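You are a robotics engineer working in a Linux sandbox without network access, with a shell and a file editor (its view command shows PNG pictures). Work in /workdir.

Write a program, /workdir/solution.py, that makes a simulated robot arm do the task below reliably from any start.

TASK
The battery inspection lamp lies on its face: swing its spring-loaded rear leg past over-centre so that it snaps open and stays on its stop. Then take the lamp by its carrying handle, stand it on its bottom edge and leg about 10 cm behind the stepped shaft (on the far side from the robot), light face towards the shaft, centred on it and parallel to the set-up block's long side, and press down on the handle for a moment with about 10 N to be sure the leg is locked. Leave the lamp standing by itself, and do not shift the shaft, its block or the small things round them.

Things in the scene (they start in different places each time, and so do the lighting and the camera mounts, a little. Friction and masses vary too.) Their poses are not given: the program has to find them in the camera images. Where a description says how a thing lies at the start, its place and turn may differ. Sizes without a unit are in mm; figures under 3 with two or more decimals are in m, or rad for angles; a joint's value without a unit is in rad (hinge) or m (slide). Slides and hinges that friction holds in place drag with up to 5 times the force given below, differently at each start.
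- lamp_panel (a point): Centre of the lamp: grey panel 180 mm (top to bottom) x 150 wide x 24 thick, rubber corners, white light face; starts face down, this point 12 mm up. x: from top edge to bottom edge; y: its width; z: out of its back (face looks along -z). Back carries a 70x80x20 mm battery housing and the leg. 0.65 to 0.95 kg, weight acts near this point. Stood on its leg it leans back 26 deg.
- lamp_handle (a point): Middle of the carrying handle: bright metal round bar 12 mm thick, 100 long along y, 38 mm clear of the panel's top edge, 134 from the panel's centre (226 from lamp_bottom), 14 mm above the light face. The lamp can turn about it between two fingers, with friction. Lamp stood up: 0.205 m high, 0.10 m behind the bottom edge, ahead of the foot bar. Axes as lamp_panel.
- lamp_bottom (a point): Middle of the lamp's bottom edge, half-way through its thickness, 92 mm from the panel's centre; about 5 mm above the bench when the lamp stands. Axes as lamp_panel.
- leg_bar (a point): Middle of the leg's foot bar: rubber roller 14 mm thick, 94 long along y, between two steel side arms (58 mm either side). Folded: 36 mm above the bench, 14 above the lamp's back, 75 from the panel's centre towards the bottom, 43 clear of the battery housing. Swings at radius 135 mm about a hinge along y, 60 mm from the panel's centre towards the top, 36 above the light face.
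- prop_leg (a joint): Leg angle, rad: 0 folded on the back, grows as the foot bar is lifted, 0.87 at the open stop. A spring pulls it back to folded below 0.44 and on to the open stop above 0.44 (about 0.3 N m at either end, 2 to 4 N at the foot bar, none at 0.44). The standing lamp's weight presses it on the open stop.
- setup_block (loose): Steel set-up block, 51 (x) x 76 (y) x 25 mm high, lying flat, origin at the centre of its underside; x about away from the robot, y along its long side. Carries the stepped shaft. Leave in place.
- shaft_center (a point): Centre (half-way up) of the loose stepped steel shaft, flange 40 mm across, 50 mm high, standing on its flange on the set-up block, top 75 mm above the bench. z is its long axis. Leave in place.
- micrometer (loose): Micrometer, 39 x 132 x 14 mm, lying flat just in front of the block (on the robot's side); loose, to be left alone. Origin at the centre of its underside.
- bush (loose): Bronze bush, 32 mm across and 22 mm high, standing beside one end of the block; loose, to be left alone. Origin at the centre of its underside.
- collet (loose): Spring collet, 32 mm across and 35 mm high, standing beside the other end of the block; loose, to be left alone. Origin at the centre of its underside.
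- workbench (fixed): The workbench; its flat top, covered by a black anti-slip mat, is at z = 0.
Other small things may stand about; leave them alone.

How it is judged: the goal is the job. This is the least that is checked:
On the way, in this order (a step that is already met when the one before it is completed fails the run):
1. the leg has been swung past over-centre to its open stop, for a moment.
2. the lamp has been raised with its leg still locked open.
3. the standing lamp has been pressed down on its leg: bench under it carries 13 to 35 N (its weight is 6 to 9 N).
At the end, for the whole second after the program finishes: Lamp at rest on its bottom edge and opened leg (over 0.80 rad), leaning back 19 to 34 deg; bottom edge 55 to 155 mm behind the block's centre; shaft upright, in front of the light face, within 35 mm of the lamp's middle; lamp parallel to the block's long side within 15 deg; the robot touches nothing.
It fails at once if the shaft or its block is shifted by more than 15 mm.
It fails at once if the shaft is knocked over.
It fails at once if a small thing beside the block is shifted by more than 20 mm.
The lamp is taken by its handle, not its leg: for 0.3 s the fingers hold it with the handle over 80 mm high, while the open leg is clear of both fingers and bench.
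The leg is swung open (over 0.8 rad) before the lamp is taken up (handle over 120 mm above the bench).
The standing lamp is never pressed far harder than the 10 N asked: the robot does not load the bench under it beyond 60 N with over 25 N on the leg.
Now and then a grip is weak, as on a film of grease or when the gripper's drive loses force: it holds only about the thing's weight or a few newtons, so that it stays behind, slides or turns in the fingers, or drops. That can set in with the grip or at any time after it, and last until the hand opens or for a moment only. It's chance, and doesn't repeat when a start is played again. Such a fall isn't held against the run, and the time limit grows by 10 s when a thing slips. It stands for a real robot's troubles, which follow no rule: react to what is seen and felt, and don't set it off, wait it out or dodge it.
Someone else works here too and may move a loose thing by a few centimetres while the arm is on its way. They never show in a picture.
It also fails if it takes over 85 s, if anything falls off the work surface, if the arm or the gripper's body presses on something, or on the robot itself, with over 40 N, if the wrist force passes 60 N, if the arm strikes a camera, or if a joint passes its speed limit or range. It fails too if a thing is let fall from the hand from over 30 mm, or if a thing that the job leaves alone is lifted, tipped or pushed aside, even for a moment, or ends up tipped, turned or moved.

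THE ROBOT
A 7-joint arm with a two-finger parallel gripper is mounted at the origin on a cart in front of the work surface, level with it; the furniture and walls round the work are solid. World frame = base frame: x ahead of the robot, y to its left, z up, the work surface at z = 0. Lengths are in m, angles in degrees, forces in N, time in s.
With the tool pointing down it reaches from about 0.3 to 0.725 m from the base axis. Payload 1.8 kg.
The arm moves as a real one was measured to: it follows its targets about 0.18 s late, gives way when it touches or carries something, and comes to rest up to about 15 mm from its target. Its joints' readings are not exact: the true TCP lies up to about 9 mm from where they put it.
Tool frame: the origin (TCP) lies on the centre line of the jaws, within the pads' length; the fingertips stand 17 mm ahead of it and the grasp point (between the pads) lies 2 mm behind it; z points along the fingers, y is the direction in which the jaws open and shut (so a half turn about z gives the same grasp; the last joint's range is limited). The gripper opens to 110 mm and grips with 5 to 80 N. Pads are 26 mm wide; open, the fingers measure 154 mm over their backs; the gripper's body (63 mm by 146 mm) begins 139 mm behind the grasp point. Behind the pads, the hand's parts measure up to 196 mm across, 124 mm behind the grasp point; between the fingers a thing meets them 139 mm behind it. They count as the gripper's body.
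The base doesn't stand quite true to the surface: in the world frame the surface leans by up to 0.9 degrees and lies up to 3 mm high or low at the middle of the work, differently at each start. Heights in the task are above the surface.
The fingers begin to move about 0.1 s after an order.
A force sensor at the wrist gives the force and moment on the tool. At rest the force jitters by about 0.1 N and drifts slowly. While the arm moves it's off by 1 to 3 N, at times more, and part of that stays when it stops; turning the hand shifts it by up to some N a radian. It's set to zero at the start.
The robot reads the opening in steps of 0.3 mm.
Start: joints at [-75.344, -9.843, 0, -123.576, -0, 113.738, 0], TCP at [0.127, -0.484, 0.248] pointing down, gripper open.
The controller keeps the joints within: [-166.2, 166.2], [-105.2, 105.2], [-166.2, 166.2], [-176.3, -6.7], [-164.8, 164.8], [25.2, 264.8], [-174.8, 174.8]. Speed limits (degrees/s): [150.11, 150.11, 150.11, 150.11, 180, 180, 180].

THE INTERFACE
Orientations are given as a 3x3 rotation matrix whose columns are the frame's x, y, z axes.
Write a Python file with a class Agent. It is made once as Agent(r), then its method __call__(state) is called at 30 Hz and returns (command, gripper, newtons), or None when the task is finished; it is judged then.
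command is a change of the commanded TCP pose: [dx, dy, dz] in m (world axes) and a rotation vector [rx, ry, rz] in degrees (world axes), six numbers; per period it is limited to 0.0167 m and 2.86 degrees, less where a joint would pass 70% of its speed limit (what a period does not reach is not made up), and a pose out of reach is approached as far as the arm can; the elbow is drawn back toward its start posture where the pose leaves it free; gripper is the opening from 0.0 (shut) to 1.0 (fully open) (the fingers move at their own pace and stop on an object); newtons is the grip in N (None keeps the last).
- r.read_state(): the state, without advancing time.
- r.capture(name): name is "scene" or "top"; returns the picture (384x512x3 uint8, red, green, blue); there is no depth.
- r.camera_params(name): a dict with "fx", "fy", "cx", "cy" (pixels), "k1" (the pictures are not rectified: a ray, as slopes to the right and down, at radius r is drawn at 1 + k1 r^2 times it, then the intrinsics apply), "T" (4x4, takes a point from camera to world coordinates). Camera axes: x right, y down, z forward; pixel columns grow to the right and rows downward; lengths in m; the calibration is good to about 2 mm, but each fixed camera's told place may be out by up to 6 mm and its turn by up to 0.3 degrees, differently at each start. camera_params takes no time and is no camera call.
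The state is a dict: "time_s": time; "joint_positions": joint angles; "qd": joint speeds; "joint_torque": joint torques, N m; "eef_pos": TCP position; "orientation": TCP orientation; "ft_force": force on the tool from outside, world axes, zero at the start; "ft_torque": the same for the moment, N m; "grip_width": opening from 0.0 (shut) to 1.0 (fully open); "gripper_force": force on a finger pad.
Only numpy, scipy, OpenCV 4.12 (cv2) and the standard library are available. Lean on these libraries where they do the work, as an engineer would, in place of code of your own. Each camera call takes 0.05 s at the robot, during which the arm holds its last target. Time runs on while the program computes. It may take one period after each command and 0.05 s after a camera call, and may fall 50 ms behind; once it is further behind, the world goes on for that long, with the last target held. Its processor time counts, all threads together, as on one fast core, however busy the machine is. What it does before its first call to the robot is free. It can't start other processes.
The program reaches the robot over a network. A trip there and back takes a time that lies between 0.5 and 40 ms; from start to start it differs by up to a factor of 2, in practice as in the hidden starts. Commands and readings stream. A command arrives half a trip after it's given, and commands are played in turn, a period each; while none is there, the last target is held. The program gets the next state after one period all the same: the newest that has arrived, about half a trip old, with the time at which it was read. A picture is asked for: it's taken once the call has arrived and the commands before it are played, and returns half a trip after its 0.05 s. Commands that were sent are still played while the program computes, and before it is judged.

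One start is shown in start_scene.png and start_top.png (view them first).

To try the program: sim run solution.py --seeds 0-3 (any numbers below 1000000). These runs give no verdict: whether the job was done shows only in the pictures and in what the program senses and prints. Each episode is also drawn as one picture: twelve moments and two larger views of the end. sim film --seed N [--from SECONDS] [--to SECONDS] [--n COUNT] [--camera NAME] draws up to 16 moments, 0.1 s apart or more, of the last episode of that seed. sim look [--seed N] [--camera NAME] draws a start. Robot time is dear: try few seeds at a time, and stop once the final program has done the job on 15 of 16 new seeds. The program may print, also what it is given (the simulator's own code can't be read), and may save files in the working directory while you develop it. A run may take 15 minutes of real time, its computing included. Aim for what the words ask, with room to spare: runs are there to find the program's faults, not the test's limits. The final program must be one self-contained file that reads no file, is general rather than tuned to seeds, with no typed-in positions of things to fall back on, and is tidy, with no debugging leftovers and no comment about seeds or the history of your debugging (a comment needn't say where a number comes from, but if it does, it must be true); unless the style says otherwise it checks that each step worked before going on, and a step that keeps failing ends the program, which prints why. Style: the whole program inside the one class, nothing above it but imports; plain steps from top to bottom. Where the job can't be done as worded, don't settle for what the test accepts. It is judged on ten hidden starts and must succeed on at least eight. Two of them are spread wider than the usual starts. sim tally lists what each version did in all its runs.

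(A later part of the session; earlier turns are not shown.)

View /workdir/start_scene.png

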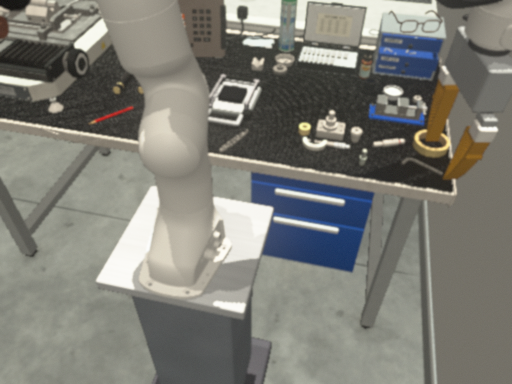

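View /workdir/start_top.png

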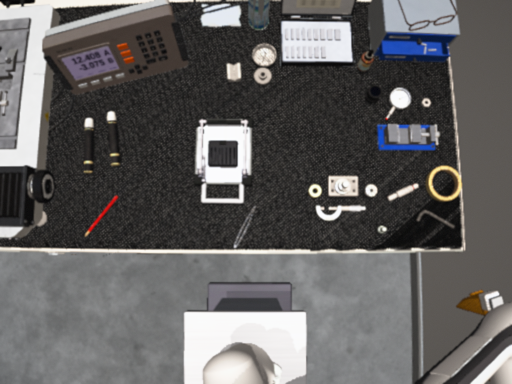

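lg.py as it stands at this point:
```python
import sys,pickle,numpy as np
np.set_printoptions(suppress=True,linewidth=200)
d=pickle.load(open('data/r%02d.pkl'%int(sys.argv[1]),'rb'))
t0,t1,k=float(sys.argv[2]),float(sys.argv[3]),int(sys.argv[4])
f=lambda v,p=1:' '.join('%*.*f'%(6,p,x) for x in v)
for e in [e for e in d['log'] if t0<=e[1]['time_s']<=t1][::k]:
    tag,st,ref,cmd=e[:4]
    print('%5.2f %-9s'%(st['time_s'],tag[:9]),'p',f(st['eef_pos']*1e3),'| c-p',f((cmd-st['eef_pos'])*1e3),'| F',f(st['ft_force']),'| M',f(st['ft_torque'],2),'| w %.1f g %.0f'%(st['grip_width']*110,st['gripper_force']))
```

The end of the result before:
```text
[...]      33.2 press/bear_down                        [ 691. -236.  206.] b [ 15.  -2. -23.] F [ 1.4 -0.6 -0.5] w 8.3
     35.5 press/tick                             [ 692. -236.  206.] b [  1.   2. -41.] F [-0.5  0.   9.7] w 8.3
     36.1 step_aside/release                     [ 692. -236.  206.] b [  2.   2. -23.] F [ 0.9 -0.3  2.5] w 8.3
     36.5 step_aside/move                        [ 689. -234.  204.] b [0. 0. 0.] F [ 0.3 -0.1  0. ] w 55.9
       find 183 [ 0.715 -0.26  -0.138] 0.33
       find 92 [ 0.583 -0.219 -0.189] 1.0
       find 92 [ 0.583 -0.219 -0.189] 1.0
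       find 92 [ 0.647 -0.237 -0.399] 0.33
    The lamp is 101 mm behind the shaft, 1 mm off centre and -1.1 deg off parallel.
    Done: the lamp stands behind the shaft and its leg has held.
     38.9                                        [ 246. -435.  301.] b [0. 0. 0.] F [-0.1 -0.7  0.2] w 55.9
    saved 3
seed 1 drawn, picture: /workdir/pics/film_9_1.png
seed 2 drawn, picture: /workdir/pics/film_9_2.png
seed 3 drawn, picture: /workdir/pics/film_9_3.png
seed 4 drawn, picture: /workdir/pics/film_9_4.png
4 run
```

```bash
cd /workdir; ls data; python3 - <<'E'
import pickle,numpy as np
for k in (2,3):
    d=pickle.load(open('data/r%02d.pkl'%k,'rb'))['log']
    S=[e[1] for e in d if e[0].startswith('press/bear')or e[0].startswith('press/tick')]
    F=np.array([s['ft_force'] for s in S]);M=np.array([s['ft_torque'] for s in S])
    ker=np.ones(7)/7; F=np.array([np.convolve(f,ker,'valid') for f in F.T]).T; M=np.array([np.convolve(f,ker,'valid') for f in M.T]).T
    F-=F.mean(0);M-=M.mean(0)
    A=np.vstack([-np.array([[0,-f[2],f[1]],[f[2],0,-f[0]],[-f[1],f[0],0]]) for f in F])
    r=np.linalg.lstsq(A,M.ravel(),rcond=None)[0]; print('r',r, S[0]['orientation'].T@r)
    z=[e[1] for e in d if e[0]=='take_standing_handle/settle'][-6:]
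    ax=lambda s:-s['orientation'][:,0]
    m0=np.mean([s['ft_torque']@ax(s) for s in z]); f0=np.mean([s['ft_force'][2] for s in z])
    C=[e[1] for e in d if e[0].startswith('carry')]
    for i in range(0,len(C)-10,12):
        c=C[i:i+10]; m=np.mean([s['ft_torque']@ax(s) for s in c])-m0; W=f0-np.mean([s['ft_force'][2] for s in c])
        zt=np.linalg.norm(c[5]['orientation'][:2,2])
        print('%.1f z %.0f W %.1f m %.2f tilt %.1f lean %.1f'%(c[0]['time_s'],c[0]['eef_pos'][2]*1e3,W,m,np.degrees(np.arcsin(zt)),np.degrees(np.arcsin(np.clip((.28*zt-m/W)/.134,-1,1)))),ax(c[0]).round(2))
E
```

View /workdir/pics/film_9_2.png

```text
r00.pkl
r01.pkl
r02.pkl
r03.pkl
s00.pkl
s01.pkl
r [ 0.04934806 -0.01022997 -0.30196875] [-0.00130388  0.00838575  0.30602776]
24.6 z 214 W 5.0 m -0.03 tilt 11.3 lean 27.5 [-0.08  1.    0.01]
25.0 z 218 W 7.6 m 0.11 tilt 10.8 lean 16.3 [-0.08  1.    0.01]
25.4 z 229 W 7.6 m 0.12 tilt 10.8 lean 15.7 [-0.08  1.    0.01]
25.8 z 229 W 7.6 m 0.15 tilt 10.8 lean 14.2 [-0.08  1.    0.01]
26.2 z 231 W 7.6 m 0.10 tilt 10.9 lean 17.1 [-0.06  1.    0.01]
26.6 z 233 W 8.0 m 0.09 tilt 10.5 lean 17.4 [-0.02  1.   -0.  ]
27.0 z 231 W 8.0 m 0.06 tilt 10.2 lean 18.3 [ 0.04  1.   -0.02]
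27.4 z 230 W 7.6 m 0.01 tilt 10.2 lean 20.8 [ 0.1   0.99 -0.03]
27.8 z 230 W 7.8 m 0.02 tilt 10.2 lean 20.4 [ 0.16  0.99 -0.02]
28.2 z 230 W 7.9 m 0.04 tilt 10.1 lean 19.3 [ 0.2   0.98 -0.02]
28.6 z 228 W 7.8 m 0.03 tilt 10.2 lean 19.8 [ 0.22  0.98 -0.02]
29.0 z 229 W 7.5 m 0.08 tilt 10.4 lean 17.3 [ 0.22  0.98 -0.01]
29.4 z 230 W 8.4 m 0.09 tilt 10.8 lean 18.4 [ 0.22  0.97 -0.01]
29.8 z 229 W 8.1 m 0.11 tilt 10.7 lean 16.6 [ 0.22  0.97 -0.01]
30.2 z 229 W 7.9 m 0.11 tilt 10.7 lean 16.4 [ 0.22  0.98 -0.02]
30.6 z 230 W 7.2 m 0.08 tilt 10.7 lean 18.0 [ 0.21  0.98 -0.01]
31.0 z 220 W 6.6 m -0.03 tilt 9.8 lean 22.6 [ 0.21  0.98 -0.01]
31.4 z 211 W 2.1 m -0.22 tilt 10.7 lean 90.0 [ 0.21  0.98 -0.  ]
r [ 0.06000148 -0.00423348 -0.32043883] [-0.00570675  0.00548889  0.32593933]
25.8 z 212 W 4.4 m -0.10 tilt 11.5 lean 35.8 [0.2  0.98 0.01]
26.2 z 217 W 8.0 m 0.13 tilt 10.7 lean 15.6 [0.2  0.98 0.  ]
26.6 z 225 W 7.8 m 0.15 tilt 10.7 lean 14.2 [0.2  0.98 0.  ]
27.0 z 226 W 7.8 m 0.22 tilt 10.7 lean 10.3 [0.2  0.98 0.  ]
27.4 z 227 W 7.9 m 0.19 tilt 11.0 lean 12.8 [ 0.2   0.98 -0.  ]
27.8 z 231 W 7.3 m 0.19 tilt 11.1 lean 11.8 [ 0.2   0.98 -0.02]
28.2 z 232 W 7.8 m 0.15 tilt 11.0 lean 14.6 [ 0.2   0.98 -0.02]
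28.6 z 227 W 7.8 m 0.14 tilt 11.1 lean 15.4 [ 0.19  0.98 -0.02]
29.0 z 228 W 7.7 m 0.21 tilt 11.0 lean 11.2 [ 0.19  0.98 -0.02]
29.4 z 228 W 7.8 m 0.19 tilt 10.9 lean 12.5 [ 0.19  0.98 -0.02]
29.8 z 228 W 7.3 m 0.18 tilt 10.7 lean 11.9 [ 0.2   0.98 -0.02]
30.2 z 227 W 8.1 m 0.21 tilt 10.7 lean 11.0 [ 0.19  0.98 -0.02]
30.6 z 228 W 7.5 m 0.14 tilt 10.7 lean 14.7 [ 0.18  0.98 -0.02]
31.0 z 222 W 5.7 m -0.01 tilt 10.2 lean 22.6 [ 0.18  0.98 -0.01]
31.4 z 216 W 2.1 m -0.21 tilt 10.9 lean 90.0 [ 0.18  0.98 -0.01]
31.8 z 213 W -0.1 m -0.38 tilt 11.5 lean -90.0 [ 0.18  0.98 -0.01]
```

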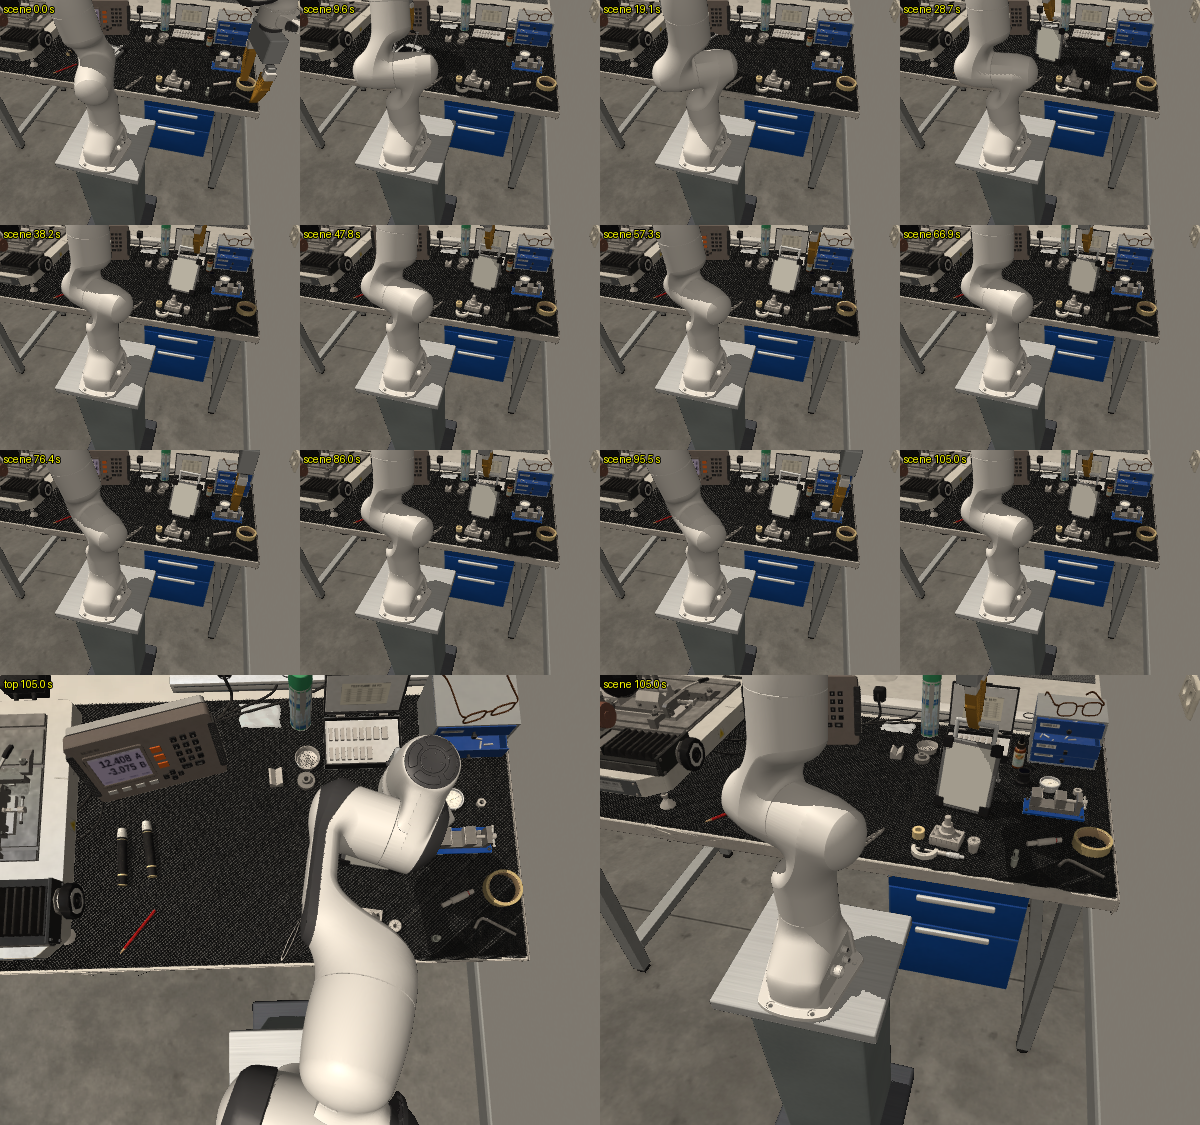

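```bash
cd /workdir; python3 lg.py 2 18.3 22.5 6; python3 lg.py 3 18.6 25.4 6
```

```text
18.32 stand_up/ p  395.5  205.6  199.5 | c-p    2.6    2.6   27.8 | F    1.2   -0.1   -6.7 | M  -0.05   0.22  -0.00 | w 8.3 g 40
18.52 stand_up/ p  393.2  205.6  205.6 | c-p    4.6    3.1   22.6 | F    0.7   -0.1   -6.9 | M  -0.04   0.25   0.00 | w 8.3 g 40
18.72 stand_up/ p  392.1  205.7  207.2 | c-p    8.7    3.4   19.6 | F    1.0    0.2   -7.3 | M  -0.02   0.19  -0.01 | w 8.3 g 40
18.92 stand_up/ p  392.1  205.7  207.2 | c-p   16.4    4.1   20.3 | F    0.7    0.1   -7.6 | M  -0.05   0.29  -0.01 | w 8.3 g 40
19.12 stand_up/ p  393.8  206.5  209.1 | c-p   28.1    4.4   20.4 | F    0.4   -0.1   -6.9 | M  -0.08   0.37  -0.00 | w 8.3 g 40
19.32 stand_up/ p  401.0  208.0  213.5 | c-p   39.8    4.4   19.1 | F   -1.2   -1.1   -5.4 | M  -0.29   0.95   0.02 | w 8.3 g 40
19.52 stand_up/ p  415.7  209.4  221.0 | c-p   48.0    4.8   17.0 | F   -1.9   -1.7   -0.7 | M  -0.47   1.38   0.09 | w 8.3 g 40
19.72 stand_up/ p  436.3  210.8  229.6 | c-p   52.7    5.6   13.1 | F   -2.1   -1.2   -2.4 | M  -0.37   1.20   0.10 | w 8.3 g 40
19.92 stand_up/ p  460.5  212.5  236.5 | c-p   54.6    6.3    9.3 | F   -1.8   -2.1   -0.2 | M  -0.49   1.40   0.10 | w 8.3 g 40
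20.12 stand_up/ p  487.4  214.4  241.2 | c-p   53.2    6.7    5.9 | F   -0.4   -2.2   -0.4 | M  -0.58   1.24   0.09 | w 8.3 g 40
20.32 stand_up/ p  514.1  216.3  242.6 | c-p   50.2    7.2    3.3 | F   -0.3   -1.4   -0.2 | M  -0.55   1.35   0.09 | w 8.3 g 40
20.52 stand_up/ p  538.5  218.4  242.8 | c-p   46.8    7.3    0.8 | F   -2.1   -2.7    3.1 | M  -0.80   1.31   0.06 | w 8.3 g 40
20.72 stand_up/ p  560.7  220.3  241.4 | c-p   42.4    7.2   -1.5 | F   -1.0   -2.6    0.8 | M  -0.70   1.28   0.06 | w 8.3 g 40
20.92 stand_up/ p  580.2  222.1  237.8 | c-p   36.7    6.9   -1.9 | F   -1.0   -2.6    1.2 | M  -0.76   1.19   0.05 | w 8.3 g 40
21.12 stand_up/ p  595.7  223.6  233.3 | c-p   30.4    6.5   -0.9 | F    0.8   -1.7    1.0 | M  -0.73   1.16   0.04 | w 8.3 g 40
21.32 stand_up/ p  606.9  224.8  229.5 | c-p   23.8    6.0    0.8 | F    0.1   -1.6    0.9 | M  -0.73   1.02   0.04 | w 8.3 g 40
21.52 stand_up/ p  613.3  225.4  227.1 | c-p   17.5    5.2    2.4 | F    0.2   -2.2    1.4 | M  -0.72   1.06   0.04 | w 8.3 g 40
21.72 stand_up/ p  615.0  225.8  226.5 | c-p   15.6    3.5    1.6 | F    0.6   -2.0    1.2 | M  -0.68   1.11   0.06 | w 8.3 g 40
21.92 stand_up/ p  615.3  225.3  226.3 | c-p   15.1    2.9    0.6 | F    0.1   -1.6    1.8 | M  -0.58   1.13   0.04 | w 8.3 g 40
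22.12 stand_up/ p  617.8  225.9  226.1 | c-p   12.6    2.3    0.7 | F    1.3   -0.2    0.6 | M  -0.04   0.33   0.01 | w 25.3 g 0
22.32 stand_up/ p  621.2  227.4  226.1 | c-p    9.3    0.9    0.7 | F    0.9    0.5    0.8 | M  -0.05   0.34   0.01 | w 43.8 g 0
18.60 stand_up/ p  424.9  190.9  196.6 | c-p    3.7    2.4   28.4 | F   -0.3    1.2   -6.6 | M   0.09   0.18   0.00 | w 8.3 g 40
18.80 stand_up/ p  424.2  190.7  203.4 | c-p    4.2    3.2   23.7 | F   -0.0    0.7   -6.9 | M   0.09   0.21  -0.01 | w 8.3 g 40
19.00 stand_up/ p  423.5  190.8  205.7 | c-p    6.9    2.7   19.7 | F   -0.1    1.0   -6.5 | M   0.06   0.22  -0.01 | w 8.3 g 40
19.20 stand_up/ p  423.5  190.8  205.8 | c-p   13.4    1.6   20.3 | F    0.1    0.6   -6.7 | M   0.05   0.19  -0.02 | w 8.3 g 40
19.40 stand_up/ p  424.5  191.2  206.8 | c-p   24.5   -0.7   21.4 | F   -0.6    0.7   -6.9 | M  -0.05   0.21  -0.03 | w 8.3 g 40
19.60 stand_up/ p  430.6  190.8  211.3 | c-p   36.0   -2.8   19.7 | F   -1.4    0.3   -5.7 | M  -0.00   0.52  -0.01 | w 8.3 g 40
19.80 stand_up/ p  444.0  189.1  218.1 | c-p   44.5   -4.2   17.7 | F   -4.4    0.6   -1.7 | M  -0.24   1.51   0.01 | w 8.3 g 40
20.00 stand_up/ p  463.8  185.5  226.6 | c-p   49.1   -4.4   14.8 | F   -2.9   -0.7    0.4 | M  -0.34   1.55   0.01 | w 8.3 g 40
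20.20 stand_up/ p  487.4  180.5  234.3 | c-p   50.9   -3.5   11.6 | F   -2.8   -0.8    1.2 | M  -0.49   1.57   0.02 | w 8.3 g 40
20.40 stand_up/ p  511.9  175.6  239.4 | c-p   51.7   -2.8    8.0 | F   -1.9   -0.7   -0.4 | M  -0.42   1.42   0.02 | w 8.3 g 40
20.60 stand_up/ p  536.0  170.8  241.5 | c-p   52.2   -2.2    4.4 | F   -2.2   -0.8   -1.1 | M  -0.24   1.39   0.06 | w 8.3 g 40
20.80 stand_up/ p  561.2  166.0  241.9 | c-p   49.3   -1.2    1.5 | F   -3.4   -1.3    1.8 | M  -0.32   1.56   0.07 | w 8.3 g 40
21.00 stand_up/ p  584.4  162.2  240.9 | c-p   45.1   -0.8   -1.5 | F   -2.9   -0.9    1.0 | M  -0.41   1.38   0.06 | w 8.3 g 40
21.20 stand_up/ p  605.3  158.8  237.7 | c-p   38.9   -0.2   -2.6 | F   -2.1   -0.8    1.3 | M  -0.51   1.26   0.07 | w 8.3 g 40
21.40 stand_up/ p  622.6  155.9  233.5 | c-p   31.5    0.7   -2.3 | F   -1.5   -1.2    0.8 | M  -0.48   1.11   0.07 | w 8.3 g 40
21.60 stand_up/ p  634.6  153.8  229.5 | c-p   24.4    1.5   -1.0 | F   -2.0   -1.5    1.6 | M  -0.44   1.13   0.08 | w 8.3 g 40
21.80 stand_up/ p  641.7  152.5  226.8 | c-p   17.6    2.4    0.5 | F   -1.6   -0.9    1.6 | M  -0.45   1.08   0.07 | w 8.3 g 40
22.00 stand_up/ p  644.0  151.8  225.8 | c-p   14.4    1.5   -0.1 | F   -1.2   -0.9    1.4 | M  -0.43   1.10   0.09 | w 8.3 g 40
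22.20 stand_up/ p  644.1  151.2  225.6 | c-p   13.3    0.5   -1.6 | F   -1.4   -0.8    1.0 | M  -0.35   1.15   0.08 | w 8.3 g 40
22.40 stand_up/ p  644.8  150.0  224.9 | c-p   11.9    0.3   -2.8 | F   -1.1   -0.7    1.5 | M  -0.43   1.08   0.07 | w 8.3 g 40
22.60 stand_up/ p  645.9  148.5  224.0 | c-p   10.0    0.3   -3.7 | F   -1.3   -0.8    1.1 | M  -0.34   1.10   0.08 | w 8.3 g 40
22.80 stand_up/ p  647.0  147.4  223.2 | c-p    7.9   -0.1   -4.4 | F   -1.7   -0.7    1.5 | M  -0.35   1.02   0.07 | w 8.3 g 40
23.00 stand_up/ p  647.6  146.2  222.5 | c-p    6.3   -0.5   -5.2 | F   -1.7   -0.2    1.8 | M  -0.19   1.15   0.05 | w 8.3 g 40
23.20 stand_up/ p  647.8  146.1  222.4 | c-p    5.8   -0.7   -5.4 | F   -2.3   -0.2    3.4 | M  -0.16   1.29   0.06 | w 8.3 g 40
23.40 stand_up/ p  650.2  147.0  220.8 | c-p    3.3   -1.6   -3.8 | F   -0.6    1.0   -0.7 | M   0.07   0.37   0.01 | w 41.8 g 0
23.76 take_stan p  650.9  147.4  219.1 | c-p   13.6   -7.2  -17.8 | F   -0.6    1.0   -0.2 | M   0.06   0.39   0.01 | w 44.1 g 0
23.96 take_stan p  654.7  145.3  213.4 | c-p    6.2   -3.5  -10.1 | F   -0.3    0.2   -0.7 | M   0.05   0.37   0.01 | w 44.1 g 0
24.16 take_stan p  657.5  143.0  203.2 | c-p    1.3    0.1    2.0 | F    0.1    1.1   -0.8 | M   0.06   0.39  -0.01 | w 44.1 g 0
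24.36 take_stan p  657.3  144.5  202.7 | c-p   -0.9   -0.1    5.7 | F   -0.4    1.2   -0.6 | M   0.06   0.39   0.00 | w 44.1 g 0
24.56 take_stan p  657.0  146.5  203.5 | c-p   -2.9   -1.6    8.0 | F   -0.7    1.6   -0.6 | M   0.06   0.39   0.00 | w 44.1 g 0
24.76 take_stan p  657.4  148.0  207.0 | c-p   -5.5   -3.1    6.7 | F    0.2    1.3   -0.2 | M   0.06   0.40   0.01 | w 44.1 g 0
24.96 take_stan p  657.9  148.9  210.8 | c-p   -8.5   -4.4    3.8 | F   -0.9    0.8   -0.7 | M   0.04   0.42   0.01 | w 44.1 g 0
25.16 take_stan p  657.2  149.0  212.4 | c-p   -8.2   -4.6    2.2 | F   -0.3    1.1   -0.4 | M   0.05   0.42   0.00 | w 43.3 g 0
25.36 take_stan p  654.9  148.5  211.6 | c-p   -6.0   -4.2    3.0 | F    0.8    1.0   -1.0 | M   0.09  -0.04   0.00 | w 8.5 g 30
```

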